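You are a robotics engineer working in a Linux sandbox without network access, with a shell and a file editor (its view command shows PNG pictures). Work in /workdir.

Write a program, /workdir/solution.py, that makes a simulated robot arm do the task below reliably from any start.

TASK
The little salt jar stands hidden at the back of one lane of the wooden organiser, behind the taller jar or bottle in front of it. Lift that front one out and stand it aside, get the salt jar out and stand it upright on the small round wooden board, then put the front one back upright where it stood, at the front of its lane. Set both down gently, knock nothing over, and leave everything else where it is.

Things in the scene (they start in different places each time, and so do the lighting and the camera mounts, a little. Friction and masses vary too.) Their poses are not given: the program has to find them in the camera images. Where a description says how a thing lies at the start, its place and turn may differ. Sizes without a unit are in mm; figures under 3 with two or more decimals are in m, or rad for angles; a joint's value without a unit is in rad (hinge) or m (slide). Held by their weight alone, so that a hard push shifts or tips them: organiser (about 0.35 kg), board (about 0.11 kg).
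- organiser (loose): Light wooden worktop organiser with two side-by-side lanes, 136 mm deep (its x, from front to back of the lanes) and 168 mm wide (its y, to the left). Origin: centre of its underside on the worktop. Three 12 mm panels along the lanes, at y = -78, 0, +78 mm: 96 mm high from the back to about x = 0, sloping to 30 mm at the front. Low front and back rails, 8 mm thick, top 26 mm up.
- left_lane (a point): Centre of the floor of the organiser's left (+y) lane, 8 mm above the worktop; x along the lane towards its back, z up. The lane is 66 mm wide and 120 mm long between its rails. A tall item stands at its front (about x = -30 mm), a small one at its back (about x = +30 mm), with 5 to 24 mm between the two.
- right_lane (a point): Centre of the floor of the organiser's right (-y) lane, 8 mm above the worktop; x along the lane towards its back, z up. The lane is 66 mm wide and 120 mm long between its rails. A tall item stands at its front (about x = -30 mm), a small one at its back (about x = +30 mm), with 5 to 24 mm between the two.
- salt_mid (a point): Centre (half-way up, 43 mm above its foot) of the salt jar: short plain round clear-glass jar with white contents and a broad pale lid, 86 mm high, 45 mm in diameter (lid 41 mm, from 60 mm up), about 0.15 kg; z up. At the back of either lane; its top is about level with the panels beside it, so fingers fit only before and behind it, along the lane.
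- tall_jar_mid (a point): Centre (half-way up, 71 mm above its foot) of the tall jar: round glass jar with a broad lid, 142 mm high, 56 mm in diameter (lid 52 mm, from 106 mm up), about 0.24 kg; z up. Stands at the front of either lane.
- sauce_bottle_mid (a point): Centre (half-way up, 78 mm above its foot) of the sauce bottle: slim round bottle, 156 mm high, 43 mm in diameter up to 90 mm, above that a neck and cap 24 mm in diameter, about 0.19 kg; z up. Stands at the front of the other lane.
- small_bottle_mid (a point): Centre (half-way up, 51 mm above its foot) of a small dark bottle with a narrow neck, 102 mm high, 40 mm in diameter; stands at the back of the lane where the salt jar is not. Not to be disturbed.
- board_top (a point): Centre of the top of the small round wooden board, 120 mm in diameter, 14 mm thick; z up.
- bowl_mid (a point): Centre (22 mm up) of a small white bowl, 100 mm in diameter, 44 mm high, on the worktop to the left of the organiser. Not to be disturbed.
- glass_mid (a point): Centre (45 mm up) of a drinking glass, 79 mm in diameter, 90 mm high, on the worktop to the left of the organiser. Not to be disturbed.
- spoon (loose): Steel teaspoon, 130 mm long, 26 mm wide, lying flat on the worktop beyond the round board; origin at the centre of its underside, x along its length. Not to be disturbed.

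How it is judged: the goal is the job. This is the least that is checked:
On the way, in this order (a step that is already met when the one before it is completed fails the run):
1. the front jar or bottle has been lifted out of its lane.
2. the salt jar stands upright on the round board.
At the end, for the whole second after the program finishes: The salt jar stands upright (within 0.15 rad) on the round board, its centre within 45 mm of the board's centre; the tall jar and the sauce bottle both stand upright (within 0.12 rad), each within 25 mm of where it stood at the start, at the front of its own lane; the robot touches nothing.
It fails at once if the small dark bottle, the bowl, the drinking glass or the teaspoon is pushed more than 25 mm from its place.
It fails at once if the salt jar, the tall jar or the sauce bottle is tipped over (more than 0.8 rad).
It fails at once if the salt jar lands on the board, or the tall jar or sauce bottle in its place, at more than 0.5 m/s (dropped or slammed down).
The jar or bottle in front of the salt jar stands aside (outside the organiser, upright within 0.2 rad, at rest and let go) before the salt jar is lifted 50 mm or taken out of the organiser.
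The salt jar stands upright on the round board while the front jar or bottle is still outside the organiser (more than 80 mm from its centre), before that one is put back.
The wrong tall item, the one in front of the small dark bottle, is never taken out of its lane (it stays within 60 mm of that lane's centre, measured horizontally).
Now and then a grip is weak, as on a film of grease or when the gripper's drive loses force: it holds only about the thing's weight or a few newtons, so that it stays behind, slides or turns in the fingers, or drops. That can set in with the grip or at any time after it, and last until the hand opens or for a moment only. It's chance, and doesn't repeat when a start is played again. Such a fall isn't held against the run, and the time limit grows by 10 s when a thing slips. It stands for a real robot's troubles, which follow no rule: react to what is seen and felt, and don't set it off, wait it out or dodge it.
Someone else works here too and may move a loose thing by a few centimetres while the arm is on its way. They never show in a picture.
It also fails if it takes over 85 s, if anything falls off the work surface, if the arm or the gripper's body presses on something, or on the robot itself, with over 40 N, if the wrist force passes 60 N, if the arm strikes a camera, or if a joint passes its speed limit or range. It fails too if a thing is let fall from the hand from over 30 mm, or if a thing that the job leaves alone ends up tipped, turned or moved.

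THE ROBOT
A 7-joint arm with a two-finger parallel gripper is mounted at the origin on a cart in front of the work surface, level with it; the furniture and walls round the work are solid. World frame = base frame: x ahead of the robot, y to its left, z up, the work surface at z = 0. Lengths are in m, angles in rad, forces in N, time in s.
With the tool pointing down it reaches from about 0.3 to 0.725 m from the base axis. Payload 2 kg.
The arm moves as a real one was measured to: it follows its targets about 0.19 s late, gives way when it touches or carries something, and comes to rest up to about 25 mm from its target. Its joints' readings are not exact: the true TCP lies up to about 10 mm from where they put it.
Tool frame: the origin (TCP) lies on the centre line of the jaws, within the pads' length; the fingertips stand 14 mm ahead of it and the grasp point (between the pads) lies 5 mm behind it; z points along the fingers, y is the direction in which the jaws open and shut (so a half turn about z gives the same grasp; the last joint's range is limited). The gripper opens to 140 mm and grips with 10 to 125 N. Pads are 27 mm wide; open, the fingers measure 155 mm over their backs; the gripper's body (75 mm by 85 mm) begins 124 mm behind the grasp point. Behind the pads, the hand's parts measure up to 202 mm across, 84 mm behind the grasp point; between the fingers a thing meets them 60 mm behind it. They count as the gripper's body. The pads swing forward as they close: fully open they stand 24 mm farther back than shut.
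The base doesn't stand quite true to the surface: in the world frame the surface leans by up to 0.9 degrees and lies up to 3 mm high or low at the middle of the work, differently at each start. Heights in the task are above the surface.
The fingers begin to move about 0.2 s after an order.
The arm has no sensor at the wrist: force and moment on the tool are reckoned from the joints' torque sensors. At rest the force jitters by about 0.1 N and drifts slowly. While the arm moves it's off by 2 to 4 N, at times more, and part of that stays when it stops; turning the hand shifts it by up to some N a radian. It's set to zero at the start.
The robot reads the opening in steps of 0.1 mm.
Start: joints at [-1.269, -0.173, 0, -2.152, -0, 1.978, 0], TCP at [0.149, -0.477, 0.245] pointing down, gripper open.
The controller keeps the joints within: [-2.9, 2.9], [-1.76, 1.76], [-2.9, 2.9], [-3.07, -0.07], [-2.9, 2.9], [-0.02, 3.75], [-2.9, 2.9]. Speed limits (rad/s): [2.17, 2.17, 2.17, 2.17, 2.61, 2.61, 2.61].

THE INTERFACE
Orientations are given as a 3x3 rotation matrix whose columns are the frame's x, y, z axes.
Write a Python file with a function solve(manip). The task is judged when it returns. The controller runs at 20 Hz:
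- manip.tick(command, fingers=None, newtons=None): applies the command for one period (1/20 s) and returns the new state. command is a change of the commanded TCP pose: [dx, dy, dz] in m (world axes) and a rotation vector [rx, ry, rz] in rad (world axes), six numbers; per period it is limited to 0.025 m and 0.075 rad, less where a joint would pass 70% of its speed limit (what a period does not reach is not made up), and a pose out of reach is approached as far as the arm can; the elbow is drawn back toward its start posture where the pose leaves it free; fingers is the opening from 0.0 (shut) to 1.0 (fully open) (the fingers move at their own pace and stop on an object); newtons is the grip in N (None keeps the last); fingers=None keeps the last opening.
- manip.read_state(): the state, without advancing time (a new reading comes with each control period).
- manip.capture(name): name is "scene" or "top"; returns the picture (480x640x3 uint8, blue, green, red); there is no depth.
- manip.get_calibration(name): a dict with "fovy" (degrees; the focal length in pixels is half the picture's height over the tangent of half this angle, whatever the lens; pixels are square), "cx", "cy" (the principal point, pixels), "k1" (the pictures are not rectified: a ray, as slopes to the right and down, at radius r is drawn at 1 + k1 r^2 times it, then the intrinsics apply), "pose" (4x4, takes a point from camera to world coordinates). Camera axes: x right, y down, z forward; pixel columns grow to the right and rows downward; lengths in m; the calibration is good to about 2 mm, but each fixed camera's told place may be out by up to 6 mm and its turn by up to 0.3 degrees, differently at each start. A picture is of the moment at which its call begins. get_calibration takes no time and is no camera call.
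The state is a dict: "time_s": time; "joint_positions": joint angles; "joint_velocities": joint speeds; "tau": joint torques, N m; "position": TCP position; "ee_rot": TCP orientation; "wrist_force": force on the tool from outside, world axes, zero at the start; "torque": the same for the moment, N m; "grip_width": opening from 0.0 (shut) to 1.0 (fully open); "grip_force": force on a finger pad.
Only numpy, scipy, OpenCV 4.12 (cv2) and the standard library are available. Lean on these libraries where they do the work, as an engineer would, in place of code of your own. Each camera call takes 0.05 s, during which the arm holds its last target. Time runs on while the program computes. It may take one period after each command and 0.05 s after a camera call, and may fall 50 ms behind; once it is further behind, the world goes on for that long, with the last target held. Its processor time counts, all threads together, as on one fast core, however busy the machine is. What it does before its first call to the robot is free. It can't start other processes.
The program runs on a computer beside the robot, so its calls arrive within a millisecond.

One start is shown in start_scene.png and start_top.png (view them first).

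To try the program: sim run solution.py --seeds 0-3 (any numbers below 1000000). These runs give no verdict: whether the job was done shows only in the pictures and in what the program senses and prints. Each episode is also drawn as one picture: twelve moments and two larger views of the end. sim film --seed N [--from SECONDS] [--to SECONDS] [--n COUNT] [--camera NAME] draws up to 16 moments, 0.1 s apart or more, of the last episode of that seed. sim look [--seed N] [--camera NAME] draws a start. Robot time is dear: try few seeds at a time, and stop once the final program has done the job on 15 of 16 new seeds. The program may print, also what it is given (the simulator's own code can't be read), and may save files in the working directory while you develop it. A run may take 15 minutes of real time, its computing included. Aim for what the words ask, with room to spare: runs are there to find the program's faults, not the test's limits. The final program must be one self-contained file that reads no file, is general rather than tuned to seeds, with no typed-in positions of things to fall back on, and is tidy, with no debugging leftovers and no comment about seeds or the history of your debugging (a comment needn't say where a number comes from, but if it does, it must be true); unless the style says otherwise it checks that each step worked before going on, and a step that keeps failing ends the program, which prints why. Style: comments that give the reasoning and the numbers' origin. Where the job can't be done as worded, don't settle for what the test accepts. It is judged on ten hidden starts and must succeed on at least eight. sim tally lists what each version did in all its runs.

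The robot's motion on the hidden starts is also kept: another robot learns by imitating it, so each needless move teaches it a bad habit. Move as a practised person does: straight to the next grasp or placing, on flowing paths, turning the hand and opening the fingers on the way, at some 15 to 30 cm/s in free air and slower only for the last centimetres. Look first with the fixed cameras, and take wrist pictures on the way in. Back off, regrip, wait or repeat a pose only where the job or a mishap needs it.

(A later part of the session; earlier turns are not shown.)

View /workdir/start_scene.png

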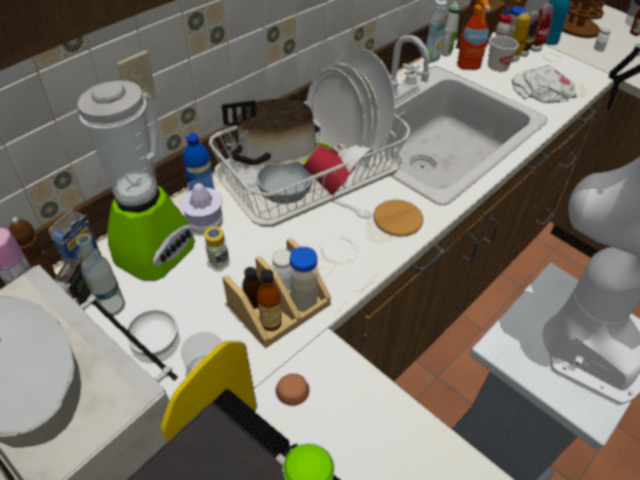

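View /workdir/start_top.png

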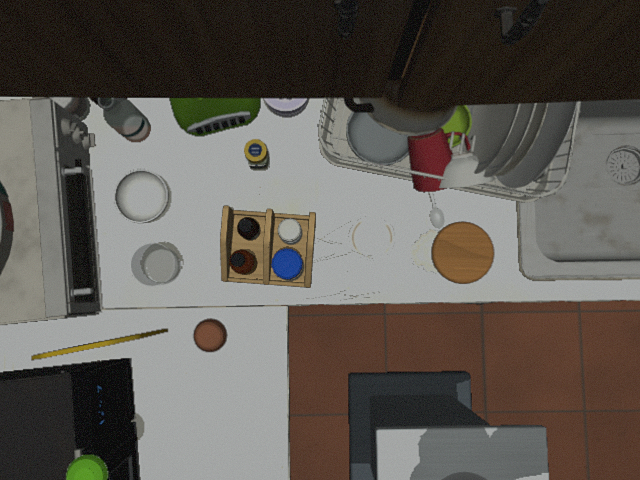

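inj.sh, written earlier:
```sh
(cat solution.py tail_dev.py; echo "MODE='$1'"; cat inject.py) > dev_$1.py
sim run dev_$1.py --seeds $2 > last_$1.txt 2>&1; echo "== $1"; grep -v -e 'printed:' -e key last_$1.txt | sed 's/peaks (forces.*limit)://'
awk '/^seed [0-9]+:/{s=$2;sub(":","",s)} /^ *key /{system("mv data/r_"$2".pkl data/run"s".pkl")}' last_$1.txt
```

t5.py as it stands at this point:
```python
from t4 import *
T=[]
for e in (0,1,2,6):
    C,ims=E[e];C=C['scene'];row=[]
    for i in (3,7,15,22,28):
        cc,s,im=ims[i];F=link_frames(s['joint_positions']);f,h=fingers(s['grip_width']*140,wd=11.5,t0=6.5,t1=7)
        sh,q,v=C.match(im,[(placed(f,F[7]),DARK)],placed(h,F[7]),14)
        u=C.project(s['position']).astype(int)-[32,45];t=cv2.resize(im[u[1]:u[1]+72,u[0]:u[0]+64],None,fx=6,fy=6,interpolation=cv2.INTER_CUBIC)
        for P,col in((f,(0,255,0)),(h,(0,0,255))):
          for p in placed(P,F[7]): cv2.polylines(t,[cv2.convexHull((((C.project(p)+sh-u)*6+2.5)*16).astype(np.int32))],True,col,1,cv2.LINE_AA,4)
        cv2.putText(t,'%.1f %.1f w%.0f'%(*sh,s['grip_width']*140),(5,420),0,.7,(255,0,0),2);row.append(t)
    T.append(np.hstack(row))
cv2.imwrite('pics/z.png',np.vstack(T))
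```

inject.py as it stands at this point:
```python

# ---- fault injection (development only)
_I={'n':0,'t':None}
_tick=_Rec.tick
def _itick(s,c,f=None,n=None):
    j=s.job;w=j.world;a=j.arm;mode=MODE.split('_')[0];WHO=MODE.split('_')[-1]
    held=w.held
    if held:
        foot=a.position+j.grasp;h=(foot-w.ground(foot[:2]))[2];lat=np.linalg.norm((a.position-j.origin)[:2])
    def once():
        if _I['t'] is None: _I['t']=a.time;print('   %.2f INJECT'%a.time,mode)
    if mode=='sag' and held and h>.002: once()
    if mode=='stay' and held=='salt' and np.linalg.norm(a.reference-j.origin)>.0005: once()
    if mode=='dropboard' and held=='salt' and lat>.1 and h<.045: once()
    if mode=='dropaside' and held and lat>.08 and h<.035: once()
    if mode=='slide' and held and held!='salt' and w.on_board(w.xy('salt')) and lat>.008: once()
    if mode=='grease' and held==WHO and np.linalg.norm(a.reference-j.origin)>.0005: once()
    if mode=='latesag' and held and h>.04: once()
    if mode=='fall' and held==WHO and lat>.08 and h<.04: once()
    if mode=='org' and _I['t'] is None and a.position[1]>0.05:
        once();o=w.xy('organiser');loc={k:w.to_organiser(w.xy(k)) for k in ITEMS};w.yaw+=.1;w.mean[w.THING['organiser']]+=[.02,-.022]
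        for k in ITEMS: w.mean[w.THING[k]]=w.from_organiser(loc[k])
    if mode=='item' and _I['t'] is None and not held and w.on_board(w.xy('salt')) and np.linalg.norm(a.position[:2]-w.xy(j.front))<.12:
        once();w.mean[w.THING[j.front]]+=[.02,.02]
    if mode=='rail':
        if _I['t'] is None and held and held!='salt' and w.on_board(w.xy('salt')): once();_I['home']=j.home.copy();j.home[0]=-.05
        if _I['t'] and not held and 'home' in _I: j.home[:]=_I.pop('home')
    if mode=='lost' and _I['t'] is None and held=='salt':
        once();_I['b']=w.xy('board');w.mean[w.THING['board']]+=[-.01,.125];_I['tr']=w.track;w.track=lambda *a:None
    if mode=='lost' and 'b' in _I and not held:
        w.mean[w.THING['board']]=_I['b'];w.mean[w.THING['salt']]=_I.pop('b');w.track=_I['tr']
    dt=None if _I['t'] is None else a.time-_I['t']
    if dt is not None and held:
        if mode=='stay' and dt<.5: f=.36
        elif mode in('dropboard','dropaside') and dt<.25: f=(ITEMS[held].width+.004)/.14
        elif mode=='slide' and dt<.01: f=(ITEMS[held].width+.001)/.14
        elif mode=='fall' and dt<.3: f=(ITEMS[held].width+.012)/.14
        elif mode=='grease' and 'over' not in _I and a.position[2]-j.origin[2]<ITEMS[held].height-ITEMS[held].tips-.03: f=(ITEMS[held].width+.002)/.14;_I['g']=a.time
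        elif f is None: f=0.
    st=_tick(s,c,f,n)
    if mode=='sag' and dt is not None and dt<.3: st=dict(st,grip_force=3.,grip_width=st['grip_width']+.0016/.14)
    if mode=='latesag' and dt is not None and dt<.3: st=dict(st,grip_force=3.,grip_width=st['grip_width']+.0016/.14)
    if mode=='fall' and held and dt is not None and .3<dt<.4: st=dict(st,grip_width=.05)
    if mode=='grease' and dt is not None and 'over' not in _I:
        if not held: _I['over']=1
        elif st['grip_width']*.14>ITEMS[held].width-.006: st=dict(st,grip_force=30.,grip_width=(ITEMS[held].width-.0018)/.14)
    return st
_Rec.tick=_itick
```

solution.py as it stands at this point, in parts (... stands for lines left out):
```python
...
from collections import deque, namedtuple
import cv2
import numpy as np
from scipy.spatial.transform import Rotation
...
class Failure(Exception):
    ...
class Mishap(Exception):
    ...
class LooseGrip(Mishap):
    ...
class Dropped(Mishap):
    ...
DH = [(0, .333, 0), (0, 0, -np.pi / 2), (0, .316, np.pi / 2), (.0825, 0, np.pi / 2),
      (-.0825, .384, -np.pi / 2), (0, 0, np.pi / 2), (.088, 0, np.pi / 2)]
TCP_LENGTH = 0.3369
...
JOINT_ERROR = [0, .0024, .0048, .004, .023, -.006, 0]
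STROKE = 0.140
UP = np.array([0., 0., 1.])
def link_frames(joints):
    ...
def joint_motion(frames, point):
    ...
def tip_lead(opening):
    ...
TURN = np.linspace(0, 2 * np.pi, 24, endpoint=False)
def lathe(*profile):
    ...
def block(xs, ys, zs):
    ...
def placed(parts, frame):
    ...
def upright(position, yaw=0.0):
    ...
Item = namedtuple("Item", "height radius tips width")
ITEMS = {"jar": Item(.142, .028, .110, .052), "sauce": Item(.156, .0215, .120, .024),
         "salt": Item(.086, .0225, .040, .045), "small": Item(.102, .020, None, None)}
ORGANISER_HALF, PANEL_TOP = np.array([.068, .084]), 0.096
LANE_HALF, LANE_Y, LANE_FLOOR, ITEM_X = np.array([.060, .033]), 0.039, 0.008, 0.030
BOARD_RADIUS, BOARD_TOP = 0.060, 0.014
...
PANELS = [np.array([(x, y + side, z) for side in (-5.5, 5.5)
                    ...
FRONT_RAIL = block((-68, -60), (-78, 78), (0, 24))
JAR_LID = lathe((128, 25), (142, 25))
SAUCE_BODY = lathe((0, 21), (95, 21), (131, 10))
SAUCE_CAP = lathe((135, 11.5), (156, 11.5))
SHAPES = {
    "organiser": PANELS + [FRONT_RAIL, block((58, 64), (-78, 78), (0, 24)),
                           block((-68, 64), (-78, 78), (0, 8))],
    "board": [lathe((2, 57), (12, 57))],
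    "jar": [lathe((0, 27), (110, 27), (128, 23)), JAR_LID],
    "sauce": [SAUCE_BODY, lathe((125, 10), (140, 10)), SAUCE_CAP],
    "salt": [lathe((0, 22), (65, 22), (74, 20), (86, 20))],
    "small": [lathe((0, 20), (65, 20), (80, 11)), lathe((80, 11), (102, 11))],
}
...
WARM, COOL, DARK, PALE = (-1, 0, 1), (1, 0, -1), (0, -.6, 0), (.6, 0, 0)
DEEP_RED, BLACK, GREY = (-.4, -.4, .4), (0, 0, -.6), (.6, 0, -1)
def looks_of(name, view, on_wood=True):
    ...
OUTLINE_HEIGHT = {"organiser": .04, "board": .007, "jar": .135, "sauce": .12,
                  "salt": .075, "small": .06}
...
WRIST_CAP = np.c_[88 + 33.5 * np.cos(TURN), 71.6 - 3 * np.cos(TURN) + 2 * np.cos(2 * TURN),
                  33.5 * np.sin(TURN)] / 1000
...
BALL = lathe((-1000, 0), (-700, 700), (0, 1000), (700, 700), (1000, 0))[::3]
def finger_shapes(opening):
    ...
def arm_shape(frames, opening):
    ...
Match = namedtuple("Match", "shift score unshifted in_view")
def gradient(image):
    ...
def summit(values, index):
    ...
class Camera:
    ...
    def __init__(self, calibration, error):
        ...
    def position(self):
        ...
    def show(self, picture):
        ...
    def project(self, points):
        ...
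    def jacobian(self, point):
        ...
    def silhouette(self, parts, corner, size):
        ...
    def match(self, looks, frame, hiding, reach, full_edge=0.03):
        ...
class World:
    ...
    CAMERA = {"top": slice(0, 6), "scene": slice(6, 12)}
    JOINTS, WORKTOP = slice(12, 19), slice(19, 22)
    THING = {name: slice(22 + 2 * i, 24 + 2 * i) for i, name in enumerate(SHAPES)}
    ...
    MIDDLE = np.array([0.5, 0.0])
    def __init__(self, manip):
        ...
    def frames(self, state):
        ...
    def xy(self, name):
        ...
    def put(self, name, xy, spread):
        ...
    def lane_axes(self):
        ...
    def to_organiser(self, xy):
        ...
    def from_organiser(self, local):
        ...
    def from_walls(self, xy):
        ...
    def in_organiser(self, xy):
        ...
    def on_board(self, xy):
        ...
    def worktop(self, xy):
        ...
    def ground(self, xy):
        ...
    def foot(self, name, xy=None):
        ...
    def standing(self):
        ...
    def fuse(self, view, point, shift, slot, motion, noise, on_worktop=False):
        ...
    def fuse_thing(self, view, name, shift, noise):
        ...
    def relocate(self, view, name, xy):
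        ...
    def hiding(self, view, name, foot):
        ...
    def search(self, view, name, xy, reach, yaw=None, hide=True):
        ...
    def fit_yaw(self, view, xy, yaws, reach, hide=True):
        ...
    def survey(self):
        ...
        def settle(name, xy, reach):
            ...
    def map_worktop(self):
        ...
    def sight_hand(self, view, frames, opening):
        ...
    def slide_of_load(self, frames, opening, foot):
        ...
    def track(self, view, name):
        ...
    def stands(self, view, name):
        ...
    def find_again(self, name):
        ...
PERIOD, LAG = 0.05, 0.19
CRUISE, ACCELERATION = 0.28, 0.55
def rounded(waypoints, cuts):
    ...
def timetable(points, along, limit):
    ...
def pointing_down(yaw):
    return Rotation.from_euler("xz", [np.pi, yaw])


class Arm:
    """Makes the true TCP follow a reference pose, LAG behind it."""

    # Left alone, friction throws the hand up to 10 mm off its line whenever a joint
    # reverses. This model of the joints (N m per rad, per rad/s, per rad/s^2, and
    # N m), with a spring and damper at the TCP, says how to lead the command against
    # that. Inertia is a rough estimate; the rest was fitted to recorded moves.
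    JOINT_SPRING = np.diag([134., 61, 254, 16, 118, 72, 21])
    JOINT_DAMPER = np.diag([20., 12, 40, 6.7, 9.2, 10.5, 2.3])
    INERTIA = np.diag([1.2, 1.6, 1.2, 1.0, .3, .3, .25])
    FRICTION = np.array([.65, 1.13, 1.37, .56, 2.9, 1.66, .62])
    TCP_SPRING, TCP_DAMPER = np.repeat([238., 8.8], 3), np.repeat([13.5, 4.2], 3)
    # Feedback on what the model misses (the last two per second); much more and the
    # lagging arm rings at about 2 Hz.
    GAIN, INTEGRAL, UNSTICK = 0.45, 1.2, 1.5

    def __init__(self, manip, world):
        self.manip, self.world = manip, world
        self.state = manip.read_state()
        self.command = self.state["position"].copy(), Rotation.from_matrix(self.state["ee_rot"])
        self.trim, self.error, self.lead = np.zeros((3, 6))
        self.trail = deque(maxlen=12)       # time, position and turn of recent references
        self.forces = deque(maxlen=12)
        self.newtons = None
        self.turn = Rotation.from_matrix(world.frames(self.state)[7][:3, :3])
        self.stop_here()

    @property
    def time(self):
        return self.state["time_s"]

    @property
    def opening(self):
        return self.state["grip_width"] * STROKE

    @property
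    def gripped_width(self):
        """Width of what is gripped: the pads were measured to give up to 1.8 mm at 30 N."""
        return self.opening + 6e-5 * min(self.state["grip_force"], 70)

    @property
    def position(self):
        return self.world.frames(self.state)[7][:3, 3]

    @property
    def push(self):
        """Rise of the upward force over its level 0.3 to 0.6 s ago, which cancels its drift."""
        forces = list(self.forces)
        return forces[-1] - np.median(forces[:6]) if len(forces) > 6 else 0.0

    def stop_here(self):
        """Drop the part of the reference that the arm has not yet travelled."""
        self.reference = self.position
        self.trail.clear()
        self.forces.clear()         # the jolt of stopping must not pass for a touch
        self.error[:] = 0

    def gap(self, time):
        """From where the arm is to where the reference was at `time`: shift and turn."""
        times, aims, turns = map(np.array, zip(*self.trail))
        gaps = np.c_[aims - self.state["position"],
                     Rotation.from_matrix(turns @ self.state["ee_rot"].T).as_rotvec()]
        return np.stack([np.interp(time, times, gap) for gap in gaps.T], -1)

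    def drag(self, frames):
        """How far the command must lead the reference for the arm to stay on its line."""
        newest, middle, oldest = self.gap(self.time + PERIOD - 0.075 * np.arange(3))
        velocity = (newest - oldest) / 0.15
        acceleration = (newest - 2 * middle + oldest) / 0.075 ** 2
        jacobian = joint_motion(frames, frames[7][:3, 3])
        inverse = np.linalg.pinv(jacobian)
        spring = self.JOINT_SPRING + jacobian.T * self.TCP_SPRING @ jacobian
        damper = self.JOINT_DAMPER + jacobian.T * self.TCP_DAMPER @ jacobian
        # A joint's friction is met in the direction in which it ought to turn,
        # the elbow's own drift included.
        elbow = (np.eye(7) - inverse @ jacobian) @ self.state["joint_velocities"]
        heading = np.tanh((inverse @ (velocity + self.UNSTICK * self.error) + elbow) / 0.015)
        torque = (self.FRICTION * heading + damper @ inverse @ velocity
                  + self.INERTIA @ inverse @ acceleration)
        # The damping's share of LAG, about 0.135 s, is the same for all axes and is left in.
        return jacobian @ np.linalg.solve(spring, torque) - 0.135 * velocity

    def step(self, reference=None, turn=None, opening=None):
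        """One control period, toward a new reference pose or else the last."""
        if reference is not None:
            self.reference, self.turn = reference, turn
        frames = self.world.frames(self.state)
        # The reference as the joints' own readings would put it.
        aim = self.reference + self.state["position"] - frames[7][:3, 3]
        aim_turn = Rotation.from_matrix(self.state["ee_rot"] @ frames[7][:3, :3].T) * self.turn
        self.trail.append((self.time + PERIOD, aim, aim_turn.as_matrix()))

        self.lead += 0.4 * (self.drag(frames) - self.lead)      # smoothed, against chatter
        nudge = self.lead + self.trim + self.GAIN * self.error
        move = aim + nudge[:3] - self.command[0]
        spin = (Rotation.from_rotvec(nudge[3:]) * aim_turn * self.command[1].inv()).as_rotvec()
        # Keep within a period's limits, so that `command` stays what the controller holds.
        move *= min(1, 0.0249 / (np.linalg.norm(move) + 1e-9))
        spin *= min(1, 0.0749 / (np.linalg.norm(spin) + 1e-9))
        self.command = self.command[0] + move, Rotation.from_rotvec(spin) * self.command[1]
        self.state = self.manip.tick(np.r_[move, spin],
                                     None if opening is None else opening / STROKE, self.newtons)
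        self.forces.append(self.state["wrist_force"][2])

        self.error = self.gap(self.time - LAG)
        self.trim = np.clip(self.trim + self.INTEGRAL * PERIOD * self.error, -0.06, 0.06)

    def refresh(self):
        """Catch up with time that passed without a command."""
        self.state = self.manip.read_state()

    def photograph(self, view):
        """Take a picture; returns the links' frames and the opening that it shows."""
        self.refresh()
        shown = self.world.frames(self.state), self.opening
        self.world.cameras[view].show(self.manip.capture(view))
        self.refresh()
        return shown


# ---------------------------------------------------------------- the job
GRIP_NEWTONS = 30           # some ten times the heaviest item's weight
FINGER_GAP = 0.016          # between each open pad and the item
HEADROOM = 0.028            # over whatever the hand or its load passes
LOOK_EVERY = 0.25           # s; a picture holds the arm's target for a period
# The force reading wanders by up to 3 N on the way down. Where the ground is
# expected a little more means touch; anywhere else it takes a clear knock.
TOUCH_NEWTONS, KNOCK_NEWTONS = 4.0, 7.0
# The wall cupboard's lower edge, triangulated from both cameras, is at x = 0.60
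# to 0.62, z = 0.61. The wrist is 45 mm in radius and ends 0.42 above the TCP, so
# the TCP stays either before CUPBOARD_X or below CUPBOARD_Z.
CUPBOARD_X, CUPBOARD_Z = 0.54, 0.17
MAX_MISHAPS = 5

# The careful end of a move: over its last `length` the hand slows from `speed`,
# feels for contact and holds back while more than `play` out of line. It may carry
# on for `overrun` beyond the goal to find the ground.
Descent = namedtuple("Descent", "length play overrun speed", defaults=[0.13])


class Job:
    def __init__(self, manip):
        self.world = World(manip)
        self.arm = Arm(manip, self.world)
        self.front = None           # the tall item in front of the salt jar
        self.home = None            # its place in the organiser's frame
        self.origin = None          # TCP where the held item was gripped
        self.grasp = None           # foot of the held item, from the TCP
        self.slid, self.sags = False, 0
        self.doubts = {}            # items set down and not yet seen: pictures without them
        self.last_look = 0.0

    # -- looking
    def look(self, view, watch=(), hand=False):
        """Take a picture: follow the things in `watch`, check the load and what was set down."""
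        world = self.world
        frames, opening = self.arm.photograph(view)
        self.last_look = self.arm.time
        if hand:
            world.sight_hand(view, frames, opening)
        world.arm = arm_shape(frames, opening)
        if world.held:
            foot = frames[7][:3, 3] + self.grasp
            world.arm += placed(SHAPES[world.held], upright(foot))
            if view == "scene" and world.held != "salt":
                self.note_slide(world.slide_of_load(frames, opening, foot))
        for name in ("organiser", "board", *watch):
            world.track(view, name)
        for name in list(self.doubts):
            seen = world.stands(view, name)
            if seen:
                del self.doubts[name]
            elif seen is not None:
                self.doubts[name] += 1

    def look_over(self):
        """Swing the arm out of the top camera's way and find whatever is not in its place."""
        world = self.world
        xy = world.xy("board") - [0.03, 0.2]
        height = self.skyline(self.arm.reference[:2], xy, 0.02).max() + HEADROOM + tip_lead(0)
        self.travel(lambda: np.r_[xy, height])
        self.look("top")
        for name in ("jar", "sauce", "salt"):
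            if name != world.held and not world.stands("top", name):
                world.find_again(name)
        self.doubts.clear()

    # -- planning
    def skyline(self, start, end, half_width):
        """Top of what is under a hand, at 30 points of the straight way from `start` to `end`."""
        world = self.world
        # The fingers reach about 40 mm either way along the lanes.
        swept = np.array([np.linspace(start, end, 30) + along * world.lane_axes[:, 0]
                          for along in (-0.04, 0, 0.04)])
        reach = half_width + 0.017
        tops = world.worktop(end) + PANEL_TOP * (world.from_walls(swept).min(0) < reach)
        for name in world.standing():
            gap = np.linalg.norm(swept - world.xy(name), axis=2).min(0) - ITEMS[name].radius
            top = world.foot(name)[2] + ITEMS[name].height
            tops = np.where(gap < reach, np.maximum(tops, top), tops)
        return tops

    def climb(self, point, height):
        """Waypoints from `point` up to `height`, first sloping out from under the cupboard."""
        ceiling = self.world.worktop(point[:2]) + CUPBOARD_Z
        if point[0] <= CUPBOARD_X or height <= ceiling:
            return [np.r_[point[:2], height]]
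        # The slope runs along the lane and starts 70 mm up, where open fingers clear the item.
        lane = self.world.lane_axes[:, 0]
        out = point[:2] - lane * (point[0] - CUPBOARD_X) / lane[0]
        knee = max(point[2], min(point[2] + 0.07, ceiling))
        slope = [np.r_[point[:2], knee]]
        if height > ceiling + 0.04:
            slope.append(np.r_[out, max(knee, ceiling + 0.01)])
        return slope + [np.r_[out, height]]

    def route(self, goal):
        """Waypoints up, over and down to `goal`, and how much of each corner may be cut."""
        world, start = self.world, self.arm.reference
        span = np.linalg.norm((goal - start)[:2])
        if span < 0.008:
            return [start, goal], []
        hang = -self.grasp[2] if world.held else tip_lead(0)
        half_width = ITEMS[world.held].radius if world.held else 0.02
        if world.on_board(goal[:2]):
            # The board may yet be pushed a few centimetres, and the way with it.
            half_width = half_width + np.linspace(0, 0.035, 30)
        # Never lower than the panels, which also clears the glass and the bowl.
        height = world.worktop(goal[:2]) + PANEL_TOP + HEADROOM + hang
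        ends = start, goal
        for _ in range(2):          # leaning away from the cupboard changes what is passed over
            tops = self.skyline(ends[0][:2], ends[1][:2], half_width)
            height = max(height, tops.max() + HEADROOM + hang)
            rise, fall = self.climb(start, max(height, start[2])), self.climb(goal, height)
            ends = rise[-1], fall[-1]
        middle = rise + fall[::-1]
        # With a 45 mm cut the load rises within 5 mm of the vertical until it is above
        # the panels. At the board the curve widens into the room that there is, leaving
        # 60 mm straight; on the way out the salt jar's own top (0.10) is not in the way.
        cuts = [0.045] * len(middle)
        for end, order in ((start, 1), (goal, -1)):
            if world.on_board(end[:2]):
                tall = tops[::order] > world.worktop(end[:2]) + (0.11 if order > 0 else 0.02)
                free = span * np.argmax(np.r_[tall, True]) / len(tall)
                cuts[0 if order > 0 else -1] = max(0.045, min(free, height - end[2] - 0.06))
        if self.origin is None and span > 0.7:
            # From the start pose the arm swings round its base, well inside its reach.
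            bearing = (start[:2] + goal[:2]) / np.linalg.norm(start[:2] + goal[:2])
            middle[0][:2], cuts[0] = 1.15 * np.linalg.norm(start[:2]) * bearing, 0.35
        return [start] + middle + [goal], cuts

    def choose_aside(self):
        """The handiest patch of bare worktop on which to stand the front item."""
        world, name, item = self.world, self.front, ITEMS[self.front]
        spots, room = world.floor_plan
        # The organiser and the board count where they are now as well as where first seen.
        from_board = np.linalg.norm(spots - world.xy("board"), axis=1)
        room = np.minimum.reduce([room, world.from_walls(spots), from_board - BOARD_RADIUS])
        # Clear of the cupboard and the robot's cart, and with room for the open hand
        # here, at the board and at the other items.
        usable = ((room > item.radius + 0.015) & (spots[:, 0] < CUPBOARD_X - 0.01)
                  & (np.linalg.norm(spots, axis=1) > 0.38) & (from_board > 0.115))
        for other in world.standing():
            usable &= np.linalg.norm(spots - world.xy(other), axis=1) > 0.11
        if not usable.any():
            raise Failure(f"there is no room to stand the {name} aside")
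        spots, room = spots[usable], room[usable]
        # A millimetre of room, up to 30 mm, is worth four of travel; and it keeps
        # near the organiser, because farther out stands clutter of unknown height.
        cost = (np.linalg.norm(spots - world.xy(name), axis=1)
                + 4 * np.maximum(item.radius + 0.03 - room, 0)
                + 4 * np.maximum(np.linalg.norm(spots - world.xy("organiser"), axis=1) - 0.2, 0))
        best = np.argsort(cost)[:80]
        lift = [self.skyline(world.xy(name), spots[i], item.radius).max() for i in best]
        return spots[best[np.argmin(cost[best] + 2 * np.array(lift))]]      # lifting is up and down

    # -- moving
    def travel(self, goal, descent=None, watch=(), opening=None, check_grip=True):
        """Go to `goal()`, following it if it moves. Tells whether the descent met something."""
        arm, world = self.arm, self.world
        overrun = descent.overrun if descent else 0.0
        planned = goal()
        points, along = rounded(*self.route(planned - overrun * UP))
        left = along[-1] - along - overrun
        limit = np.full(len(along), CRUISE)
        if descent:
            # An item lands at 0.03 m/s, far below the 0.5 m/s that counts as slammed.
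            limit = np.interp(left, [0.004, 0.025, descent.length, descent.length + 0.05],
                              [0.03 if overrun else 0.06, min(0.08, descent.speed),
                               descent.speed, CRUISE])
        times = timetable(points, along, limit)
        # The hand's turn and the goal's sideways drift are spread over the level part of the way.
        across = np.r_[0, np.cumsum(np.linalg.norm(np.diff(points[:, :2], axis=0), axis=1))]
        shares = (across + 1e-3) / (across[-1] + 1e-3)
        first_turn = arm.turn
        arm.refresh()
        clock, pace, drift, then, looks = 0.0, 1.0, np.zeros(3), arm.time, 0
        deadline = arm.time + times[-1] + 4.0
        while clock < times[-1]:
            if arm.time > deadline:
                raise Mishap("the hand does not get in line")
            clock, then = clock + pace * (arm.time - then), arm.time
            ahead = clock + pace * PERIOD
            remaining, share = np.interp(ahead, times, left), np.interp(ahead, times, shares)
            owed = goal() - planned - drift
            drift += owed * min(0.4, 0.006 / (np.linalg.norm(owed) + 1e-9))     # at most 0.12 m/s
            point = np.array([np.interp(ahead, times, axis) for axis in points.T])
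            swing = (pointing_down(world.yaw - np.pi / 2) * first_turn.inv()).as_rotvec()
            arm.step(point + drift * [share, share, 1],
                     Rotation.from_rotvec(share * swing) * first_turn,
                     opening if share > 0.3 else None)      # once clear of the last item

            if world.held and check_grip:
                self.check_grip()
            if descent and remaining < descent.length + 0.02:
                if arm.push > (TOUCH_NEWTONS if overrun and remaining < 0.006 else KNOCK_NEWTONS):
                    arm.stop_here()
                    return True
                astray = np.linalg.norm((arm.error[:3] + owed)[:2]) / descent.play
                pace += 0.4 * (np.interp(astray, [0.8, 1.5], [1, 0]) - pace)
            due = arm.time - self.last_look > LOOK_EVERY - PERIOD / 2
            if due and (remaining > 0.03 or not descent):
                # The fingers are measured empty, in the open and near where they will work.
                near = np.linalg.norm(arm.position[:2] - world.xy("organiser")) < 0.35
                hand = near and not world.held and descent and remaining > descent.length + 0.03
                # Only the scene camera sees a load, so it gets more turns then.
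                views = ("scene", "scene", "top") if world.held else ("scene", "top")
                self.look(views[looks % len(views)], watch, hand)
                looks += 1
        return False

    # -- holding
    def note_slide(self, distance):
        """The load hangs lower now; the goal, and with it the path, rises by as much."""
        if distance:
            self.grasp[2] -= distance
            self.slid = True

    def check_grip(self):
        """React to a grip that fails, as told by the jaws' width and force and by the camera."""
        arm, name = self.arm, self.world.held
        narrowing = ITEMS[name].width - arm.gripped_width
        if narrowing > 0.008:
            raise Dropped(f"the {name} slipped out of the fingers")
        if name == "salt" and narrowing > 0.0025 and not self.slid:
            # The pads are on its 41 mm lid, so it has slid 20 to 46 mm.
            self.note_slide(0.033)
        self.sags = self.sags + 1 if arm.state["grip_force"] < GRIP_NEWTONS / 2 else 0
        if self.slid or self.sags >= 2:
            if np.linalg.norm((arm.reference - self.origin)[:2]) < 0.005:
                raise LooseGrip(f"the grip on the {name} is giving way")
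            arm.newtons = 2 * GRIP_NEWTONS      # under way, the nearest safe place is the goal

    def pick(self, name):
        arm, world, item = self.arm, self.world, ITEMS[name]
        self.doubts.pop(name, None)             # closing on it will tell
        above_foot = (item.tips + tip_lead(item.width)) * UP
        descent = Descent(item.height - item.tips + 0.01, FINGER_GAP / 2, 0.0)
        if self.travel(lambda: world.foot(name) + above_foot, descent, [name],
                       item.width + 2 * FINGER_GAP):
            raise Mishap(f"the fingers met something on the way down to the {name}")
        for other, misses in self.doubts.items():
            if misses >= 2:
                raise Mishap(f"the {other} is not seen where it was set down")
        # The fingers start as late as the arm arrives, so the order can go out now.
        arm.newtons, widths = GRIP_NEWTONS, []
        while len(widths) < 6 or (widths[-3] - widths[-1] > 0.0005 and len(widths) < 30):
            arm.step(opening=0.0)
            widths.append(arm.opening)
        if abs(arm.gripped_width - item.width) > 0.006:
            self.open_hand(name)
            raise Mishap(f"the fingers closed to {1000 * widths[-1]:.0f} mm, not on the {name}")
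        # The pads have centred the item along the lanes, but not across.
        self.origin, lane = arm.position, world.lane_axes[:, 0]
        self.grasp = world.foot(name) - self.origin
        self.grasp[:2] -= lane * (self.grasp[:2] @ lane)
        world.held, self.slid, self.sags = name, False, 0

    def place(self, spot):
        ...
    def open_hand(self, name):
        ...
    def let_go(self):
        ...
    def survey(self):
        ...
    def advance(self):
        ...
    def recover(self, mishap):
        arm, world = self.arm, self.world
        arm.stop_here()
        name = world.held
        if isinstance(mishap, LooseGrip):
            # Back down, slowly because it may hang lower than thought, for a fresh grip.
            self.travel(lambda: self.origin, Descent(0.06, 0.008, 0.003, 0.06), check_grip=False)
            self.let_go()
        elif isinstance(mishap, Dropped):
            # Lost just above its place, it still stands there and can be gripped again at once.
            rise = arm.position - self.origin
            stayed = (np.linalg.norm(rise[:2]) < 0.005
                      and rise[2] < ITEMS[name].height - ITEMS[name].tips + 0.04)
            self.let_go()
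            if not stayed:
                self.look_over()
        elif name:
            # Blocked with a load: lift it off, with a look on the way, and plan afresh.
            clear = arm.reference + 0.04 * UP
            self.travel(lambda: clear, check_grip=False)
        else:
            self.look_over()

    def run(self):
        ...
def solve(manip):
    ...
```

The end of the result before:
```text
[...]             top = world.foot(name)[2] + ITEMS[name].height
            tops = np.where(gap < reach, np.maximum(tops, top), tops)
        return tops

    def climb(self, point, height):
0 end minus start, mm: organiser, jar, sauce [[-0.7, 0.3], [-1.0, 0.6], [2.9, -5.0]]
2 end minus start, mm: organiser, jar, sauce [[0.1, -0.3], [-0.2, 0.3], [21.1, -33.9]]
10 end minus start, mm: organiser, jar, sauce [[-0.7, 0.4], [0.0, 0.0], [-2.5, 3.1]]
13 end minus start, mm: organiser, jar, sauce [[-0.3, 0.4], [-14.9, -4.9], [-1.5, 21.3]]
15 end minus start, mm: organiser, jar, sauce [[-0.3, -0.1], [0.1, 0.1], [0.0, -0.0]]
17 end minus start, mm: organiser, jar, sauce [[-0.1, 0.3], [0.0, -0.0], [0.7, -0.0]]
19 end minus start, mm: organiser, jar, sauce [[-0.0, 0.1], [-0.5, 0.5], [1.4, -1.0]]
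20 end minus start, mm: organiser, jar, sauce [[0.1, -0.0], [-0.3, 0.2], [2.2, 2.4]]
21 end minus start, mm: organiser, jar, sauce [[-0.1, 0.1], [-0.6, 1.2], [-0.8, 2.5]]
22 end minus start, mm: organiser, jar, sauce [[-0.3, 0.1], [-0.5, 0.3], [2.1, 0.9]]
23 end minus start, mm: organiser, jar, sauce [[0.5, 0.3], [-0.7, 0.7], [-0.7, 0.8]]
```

```bash
cd /workdir; sim run solution.py --seeds 100-115 > final.txt 2>&1; grep -v -e 'printed:' -e drawn final.txt | sed 's/peaks (forces.*limit)://'
cat > mont.py <<'E'
import sys,re,cv2,numpy as np
T=[]
for f in sys.argv[1:]:
    im=cv2.imread(f);t=np.hstack([im[810:1040,130:510],im[810:1040,720:1030]]);cv2.putText(t,f.split('_')[-1][:-4],(5,20),0,.7,(0,0,255),2);T.append(t)
T+=[0*T[0]]*(-len(T)%3)
cv2.imwrite('pics/z.png',np.vstack([np.hstack(T[i:i+3]) for i in range(0,len(T),3)]))
E
python3 mont.py $(grep -o '/workdir/pics/film.*png' final.txt) $(grep -o '/workdir/pics/film_[0-9]*_13.png' all.txt)
```

View /workdir/pics/z.png

```text
seed 100: ran (24.6 s, 0.3 s of it while the program computed)
   {'wrist_N': 7.01, 'joint_speed': 0.3}
    Done: the salt jar stands on the board and the front item is back in its lane.
seed 101: ran (25.03 s, 0.33 s of it while the program computed)
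   {'wrist_N': 7.69, 'joint_speed': 0.29}
    Done: the salt jar stands on the board and the front item is back in its lane.
seed 102: ran (23.88 s, 0.38 s of it while the program computed)
   {'wrist_N': 7.39, 'joint_speed': 0.29}; upsets: ['board was moved 26 mm at 2.7 s']
    Done: the salt jar stands on the board and the front item is back in its lane.
seed 103: ran (22.72 s, 0.32 s of it while the program computed)
   {'wrist_N': 7.91, 'joint_speed': 0.26}; upsets: ['board was moved 18 mm at 2.6 s']
    Done: the salt jar stands on the board and the front item is back in its lane.
seed 104: ran (24.46 s, 0.26 s of it while the program computed)
   {'wrist_N': 7.04, 'joint_speed': 0.28}
    Done: the salt jar stands on the board and the front item is back in its lane.
seed 105: ran (27.36 s, 0.26 s of it while the program computed)
   {'wrist_N': 48.89, 'joint_speed': 0.29}; upsets: ['board was moved 29 mm at 16.7 s']
    At 12.0 s: the grip on the salt is giving way.
    Done: the salt jar stands on the board and the front item is back in its lane.
seed 106: ran (25.18 s, 0.43 s of it while the program computed)
   {'wrist_N': 8.26, 'joint_speed': 0.34}
    Done: the salt jar stands on the board and the front item is back in its lane.
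seed 107: ran (24.77 s, 0.27 s of it while the program computed)
   {'wrist_N': 7.29, 'joint_speed': 0.28}
    Done: the salt jar stands on the board and the front item is back in its lane.
seed 108: ran (22.64 s, 0.44 s of it while the program computed)
   {'wrist_N': 9.29, 'joint_speed': 0.29}; upsets: ['board was moved 27 mm at 2.7 s']
    Done: the salt jar stands on the board and the front item is back in its lane.
seed 109: ran (23.68 s, 0.28 s of it while the program computed)
   {'wrist_N': 5.89, 'joint_speed': 0.29}
    Done: the salt jar stands on the board and the front item is back in its lane.
seed 110: ran (24.86 s, 0.26 s of it while the program computed)
   {'wrist_N': 7.61, 'joint_speed': 0.43}
    Done: the salt jar stands on the board and the front item is back in its lane.
seed 111: ran (24.56 s, 0.26 s of it while the program computed)
   {'wrist_N': 7.4, 'joint_speed': 0.32}
    Done: the salt jar stands on the board and the front item is back in its lane.
seed 112: ran (25.06 s, 0.26 s of it while the program computed)
   {'wrist_N': 6.74, 'joint_speed': 0.32}
    Done: the salt jar stands on the board and the front item is back in its lane.
seed 113: ran (22.35 s, 0.2 s of it while the program computed)
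   {'wrist_N': 7.52, 'joint_speed': 0.26}
    Done: the salt jar stands on the board and the front item is back in its lane.
seed 114: ran (22.83 s, 0.63 s of it while the program computed)
   {'wrist_N': 7.96, 'joint_speed': 0.3}
    Done: the salt jar stands on the board and the front item is back in its lane.
seed 115: ran (24.58 s, 0.23 s of it while the program computed)
   {'wrist_N': 4.94, 'joint_speed': 0.42}
    Done: the salt jar stands on the board and the front item is back in its lane.
16 run
```

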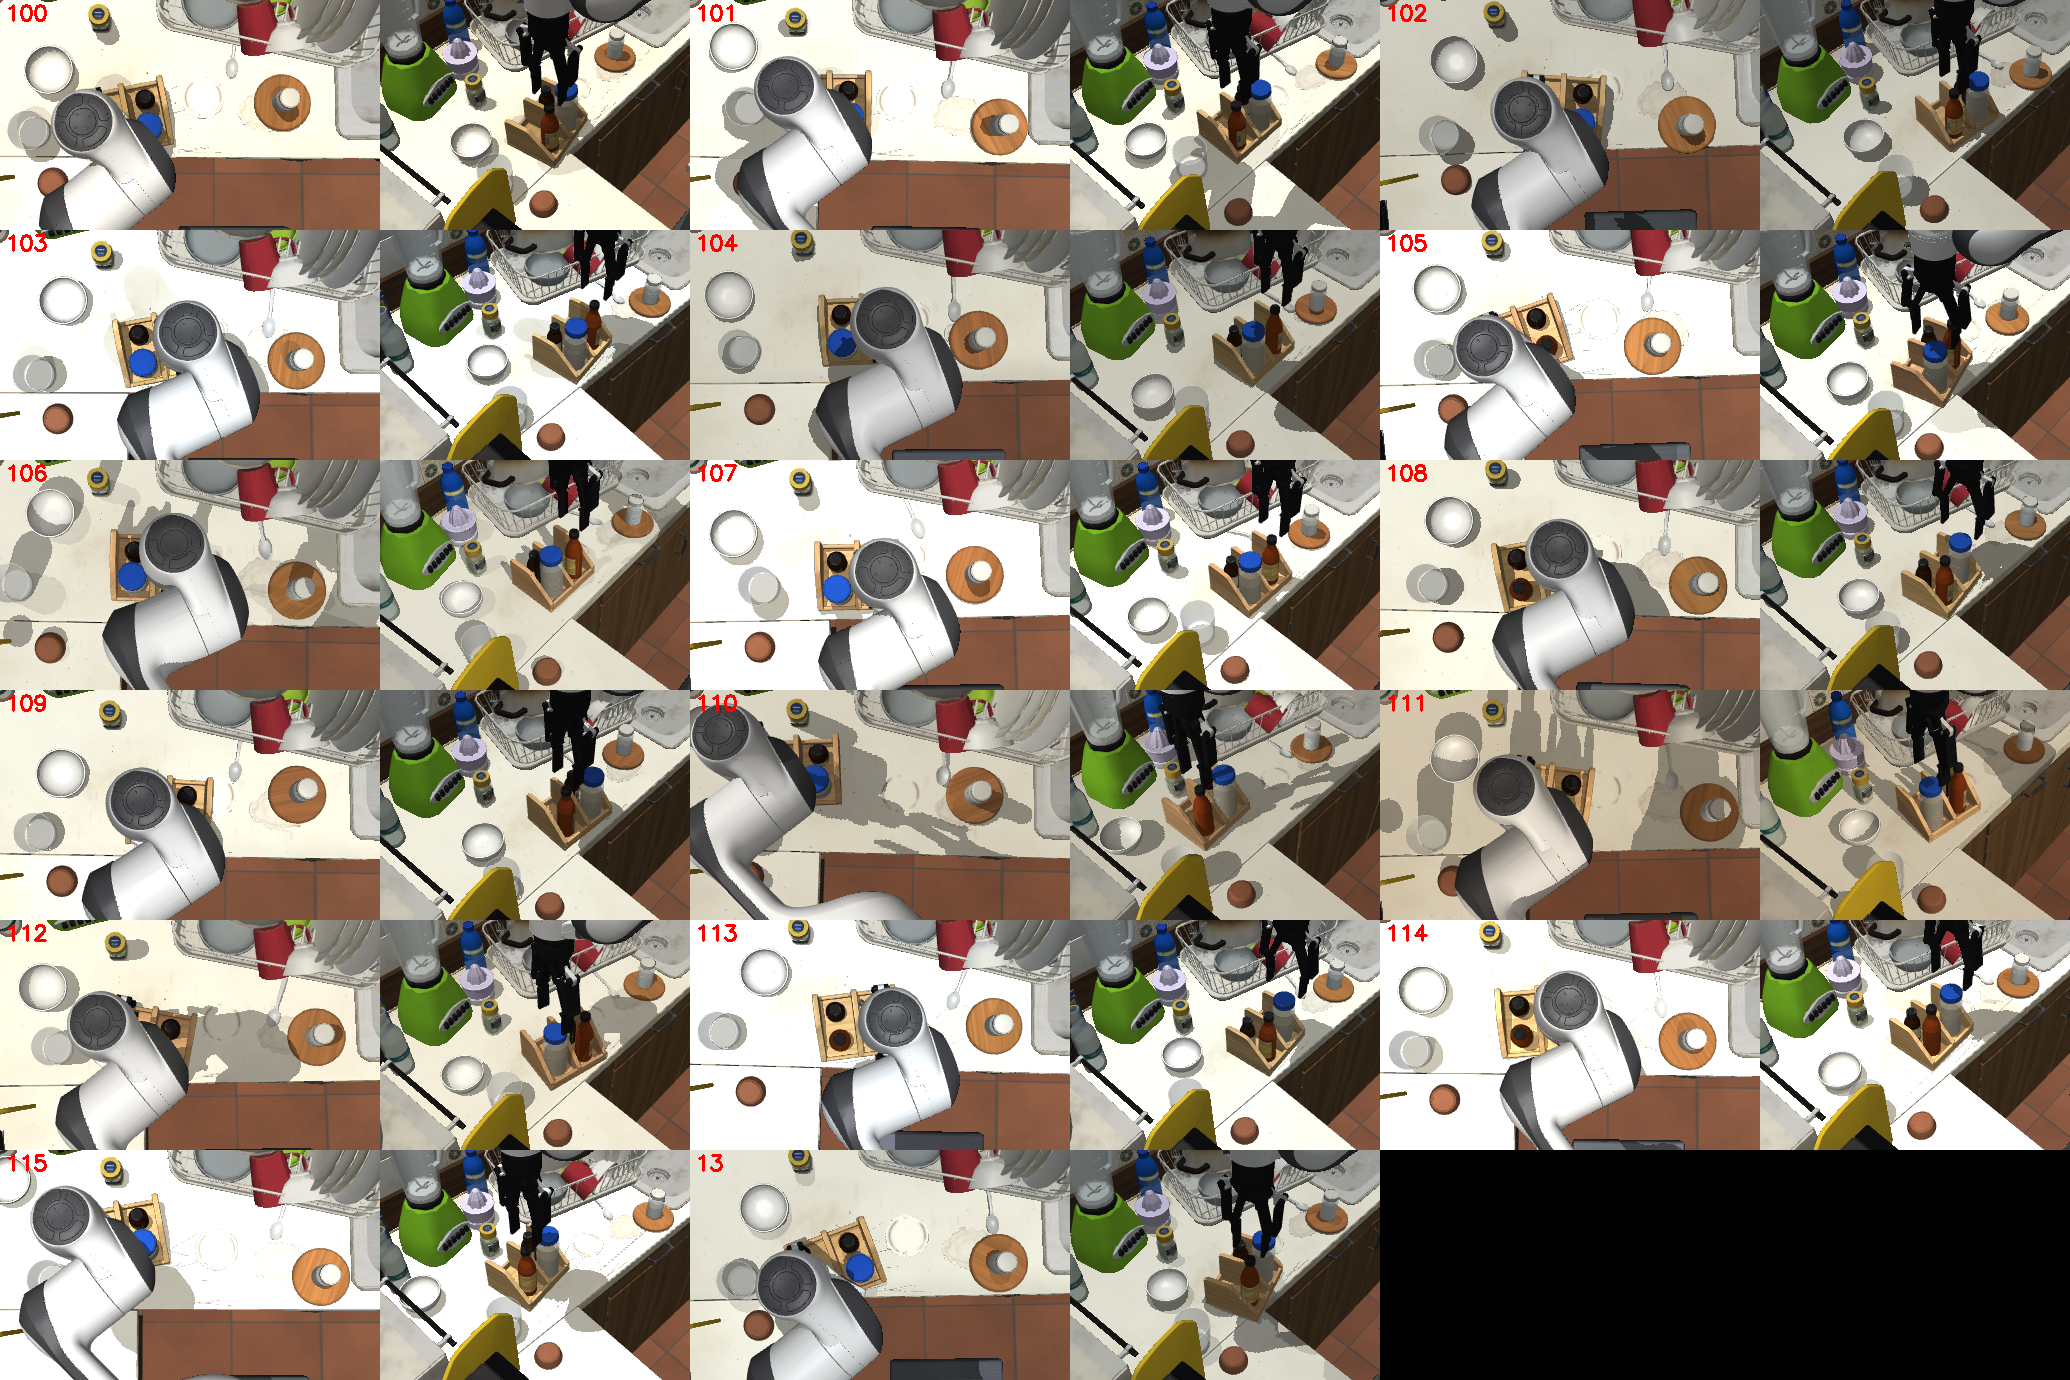

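```bash
cd /workdir; sim film --seed 105 --from 11.6 --to 13.8 --n 12; python3 - <<'E'
import pickle,numpy as np
np.set_printoptions(precision=1,suppress=True,linewidth=220)
log,ims,cal=pickle.load(open('data/run3.pkl','rb'))
for l in log:
    s=l[0]
    if 11.4<s['time_s']<12.9: print('%.2f'%s['time_s'],'z %.1f ref %.1f'%(s['position'][2]*1e3,l[1][2]*1e3),'%.1f %.1f'%(s['grip_width']*140,s['grip_force']),s['wrist_force'])
E
```

```text
picture: /workdir/pics/part_1_105.png
11.50 z 75.0 ref 113.8 47.0 0.0 [-0.1 -0.8 -2.6]
11.55 z 82.5 ref 126.8 47.0 0.0 [ 0.6 -1.3 -2.6]
11.60 z 91.5 ref 140.8 47.0 0.0 [-0.3 -0.5 -3.5]
11.65 z 102.5 ref 154.8 47.0 0.0 [ 0.6 -0.3 -3.6]
11.70 z 115.2 ref 168.4 47.0 0.0 [-1.2 -1.5 -3.6]
11.80 z 143.6 ref 191.5 37.1 0.0 [ 0.4 -0.4 -1.9]
11.85 z 156.9 ref 143.1 24.6 0.0 [ 0.8 -0.3 -1.8]
11.90 z 168.9 ref 141.1 12.2 0.0 [ 0.  -0.3 -0.3]
11.95 z 176.8 ref 137.7 1.2 0.0 [ 2.5 -0.   3.1]
12.00 z 177.4 ref 132.9 0.0 0.0 [-0.8 -0.7  3.4]
12.10 z 156.5 ref 119.7 0.0 0.0 [-0.2 -0.5  1.2]
12.15 z 140.4 ref 113.4 0.0 0.0 [-0.4 -1.5 -0.6]
12.20 z 124.1 ref 107.6 0.0 0.0 [-0.7  0.2 -2.4]
12.25 z 109.6 ref 102.1 0.0 0.0 [ 0.4 -1.2 -3.1]
12.30 z 109.4 ref 97.0 0.0 0.0 [0.9 0.9 1.1]
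12.40 z 107.8 ref 87.9 0.0 0.0 [-0.5 -1.6  0.4]
12.45 z 107.8 ref 83.8 0.0 0.0 [ 0.3 -0.2  0.7]
12.50 z 107.3 ref 80.1 0.0 17.8 [-6.8 -3.6 27.1]
12.55 z 107.3 ref 107.6 0.0 7.8 [-4.4 -1.7 15.6]
12.60 z 107.4 ref 107.6 0.0 8.9 [-4.4 -2.  15.4]
12.65 z 107.6 ref 107.6 0.0 3.8 [-2.5 -1.4  5.3]
12.70 z 107.7 ref 107.6 -0.0 1.2 [-1.2 -0.7  0.3]
12.75 z 108.0 ref 107.6 9.8 0.0 [-0.7 -0.9 -1.2]
12.80 z 107.8 ref 107.6 22.3 6.1 [-4.1 -0.7  9.2]
12.85 z 107.8 ref 107.6 34.9 0.0 [-0.6 -0.  -0.4]
```

```bash
cd /workdir; python3 - <<'E'
s=open('solution.py').read()
def rep(a,b):
    global s
    assert s.count(a)==1,(s.count(a),a)
    s=s.replace(a,b)
rep("        self.forces.clear()         # the jolt of stopping must not pass for a touch\n","")
rep("opening=None, check_grip=True):","opening=None, may_turn_back=True):")
rep('''            if world.held and check_grip:
                self.check_grip()''','''            if world.held:
                self.check_grip(may_turn_back)''')
rep("def check_grip(self):","def check_grip(self, may_turn_back):")
rep("            if np.linalg.norm((arm.reference - self.origin)[:2]) < 0.005:","            if may_turn_back and np.linalg.norm((arm.reference - self.origin)[:2]) < 0.005:")
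rep("            arm.newtons = 2 * GRIP_NEWTONS      # under way, the nearest safe place is the goal","            # Under way the nearest safe place is the goal: grip harder and carry on.\n            arm.newtons = 2 * GRIP_NEWTONS")
rep('''        arm.stop_here()
        name = world.held
''','''        name = world.held
''')
rep('''            self.travel(lambda: self.origin, Descent(0.06, 0.008, 0.003, 0.06), check_grip=False)
''','''            # The pull of the lift is no level to judge a touch by; the empty hand's is.
            arm.forces.extend([self.unloaded] * arm.forces.maxlen)
            self.travel(lambda: self.origin, Descent(0.06, 0.008, 0.003, 0.045),
                        may_turn_back=False)
''')
rep("self.travel(lambda: clear, check_grip=False)","self.travel(lambda: clear, may_turn_back=False)")
rep('''            # Lost just above its place, it still stands there and can be gripped again at once.
''','''            # Lost just above its place, it still stands there and can be gripped again at
            # once. By the time the jaws show it, the hand is some 50 mm beyond the item's top.
''')
rep("ITEMS[name].tips + 0.04)","ITEMS[name].tips + 0.06)")
rep('''        arm.newtons, widths = GRIP_NEWTONS, []
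''','''        self.unloaded = np.median(arm.forces)
        arm.newtons, widths = GRIP_NEWTONS, []
''')
rep('''        self.slid, self.sags = False, 0
        self.doubts''','''        self.unloaded = 0.0         # upward force reading just before that grip
        self.slid = False           # whether the held item has moved down the pads
        self.sags = 0               # periods running with little force on the pads
        self.doubts''')
open('solution.py','w').write(s)
t=open('inject.py').read()
t=t.replace("if mode=='latesag' and held and h>.04","if mode=='latesag' and held==WHO and h>.012")
t=t.replace("    if mode=='fall' and held==WHO","    if mode=='weak' and held==WHO and h>.008: once()\n    if mode=='fall' and held==WHO",1)
t=t.replace("        elif mode=='fall' and dt<.3","        elif mode=='weak' and dt<.09: f=(ITEMS[held].width+.001)/.14\n        elif mode=='fall' and dt<.3")
open('inject.py','w').write(t)
E
bash inj.sh grease_salt 3; bash inj.sh sag 16; bash inj.sh latesag_salt 2; bash inj.sh latesag_jar 1; bash inj.sh weak_salt 5; bash inj.sh weak_sauce 7; bash inj.sh stay 14;  bash inj.sh grease_sauce 0
```

```text
== grease_salt
seed 3: ran (26.32 s, 0.42 s of it while the program computed)
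   {'wrist_N': 8.2, 'joint_speed': 0.34}; upsets: ['board was moved 25 mm at 2.1 s']
       7.95 release sauce at [433. 165.] h -1.2
       11.05 INJECT grease
       11.80 slide 33
    At 11.8 s: the grip on the salt is giving way.
    At 11.8 s: the salt slipped out of the fingers.
       11.85 release salt at [516. 273.] h 65.0
       17.90 release salt at [447. -35.] h -3.8
       23.70 release sauce at [457. 265.] h 1.2
    DONE
seed 3 drawn, picture: /workdir/pics/film_90_3.png
1 run
== sag
seed 16: ran (26.22 s, 0.37 s of it while the program computed)
   {'wrist_N': 5.97, 'joint_speed': 0.35}; upsets: ['board was moved 20 mm at 2.3 s']
       5.45 INJECT sag
    At 5.5 s: the grip on the sauce is giving way.
       7.40 release sauce at [513. 230.] h 0.0
       11.05 release sauce at [453. 134.] h 0.8
       17.80 release salt at [505. -49.] h 0.7
       23.65 release sauce at [512. 229.] h -0.4
    DONE
seed 16 drawn, picture: /workdir/pics/film_91_16.png
1 run
== latesag_salt
seed 2: ran (23.61 s, 0.36 s of it while the program computed)
   {'wrist_N': 6.31, 'joint_speed': 0.38}; upsets: ['board was moved 19 mm at 13.4 s']
       7.81 release sauce at [433. 235.] h -0.7
       11.26 INJECT latesag
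       14.86 release salt at [484. -57.] h -3.7
       21.06 release sauce at [517. 263.] h 0.5
    DONE
seed 2 drawn, picture: /workdir/pics/film_92_2.png
1 run
== latesag_jar
seed 1: ran (26.72 s, 0.33 s of it while the program computed)
   {'wrist_N': 6.28, 'joint_speed': 0.38}
       5.71 INJECT latesag
    At 5.8 s: the grip on the jar is giving way.
       7.81 release jar at [467. 303.] h 0.2
       11.46 release jar at [433. 204.] h 0.6
       18.16 release salt at [458. -29.] h 1.0
       24.16 release jar at [468. 305.] h -0.4
    DONE
seed 1 drawn, picture: /workdir/pics/film_93_1.png
1 run
== weak_salt
seed 5: ran (34.64 s, 0.84 s of it while the program computed)
   {'wrist_N': 10.08, 'joint_speed': 0.29}
       8.00 release sauce at [462. 405.] h 1.4
       11.45 INJECT weak
    At 11.8 s: the salt slipped out of the fingers.
       11.80 release salt at [518. 306.] h 97.8
    At 13.6 s: the fingers met something on the way down to the salt.
    At 20.4 s: the fingers met something on the way down to the salt.
    At 26.6 s: the fingers met something on the way down to the salt.
    At 32.9 s: the fingers met something on the way down to the salt.
    32.85 Stopped: 5 mishaps, the last being that the fingers met something on the way down to the salt
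seed 5 drawn, picture: /workdir/pics/film_94_5.png
1 run
== weak_sauce
seed 7: ran (27.05 s, 0.4 s of it while the program computed)
   {'wrist_N': 7.06, 'joint_speed': 0.3}
       5.81 INJECT weak
    At 6.2 s: the sauce slipped out of the fingers.
       6.16 release sauce at [471. 316.] h 79.0
       10.71 release sauce at [443. 412.] h 0.9
       17.76 release salt at [458. -23.] h -4.8
       24.41 release sauce at [467. 316.] h -1.1
    DONE
seed 7 drawn, picture: /workdir/pics/film_95_7.png
1 run
== stay
seed 14: ran (25.02 s, 0.47 s of it while the program computed)
   {'wrist_N': 9.11, 'joint_speed': 0.4}
       7.89 release sauce at [441. 155.] h -0.5
       11.04 INJECT stay
    At 11.3 s: the grip on the salt is giving way.
       11.79 release salt at [569. 262.] h 17.5
       16.69 release salt at [493.  -4.] h -0.5
       22.44 release sauce at [508. 248.] h 0.3
    DONE
seed 14 drawn, picture: /workdir/pics/film_96_14.png
1 run
== grease_sauce
seed 0: ran (27.03 s, 0.48 s of it while the program computed)
   {'wrist_N': 6.85, 'joint_speed': 0.36}
       5.47 INJECT grease
    At 6.2 s: the sauce slipped out of the fingers.
       6.22 release sauce at [472. 306.] h 80.2
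       10.88 release sauce at [526. 405.] h 1.0
       17.68 release salt at [454. -21.] h -2.5
       24.43 release sauce at [467. 307.] h -1.0
    DONE
seed 0 drawn, picture: /workdir/pics/film_97_0.png
1 run
```

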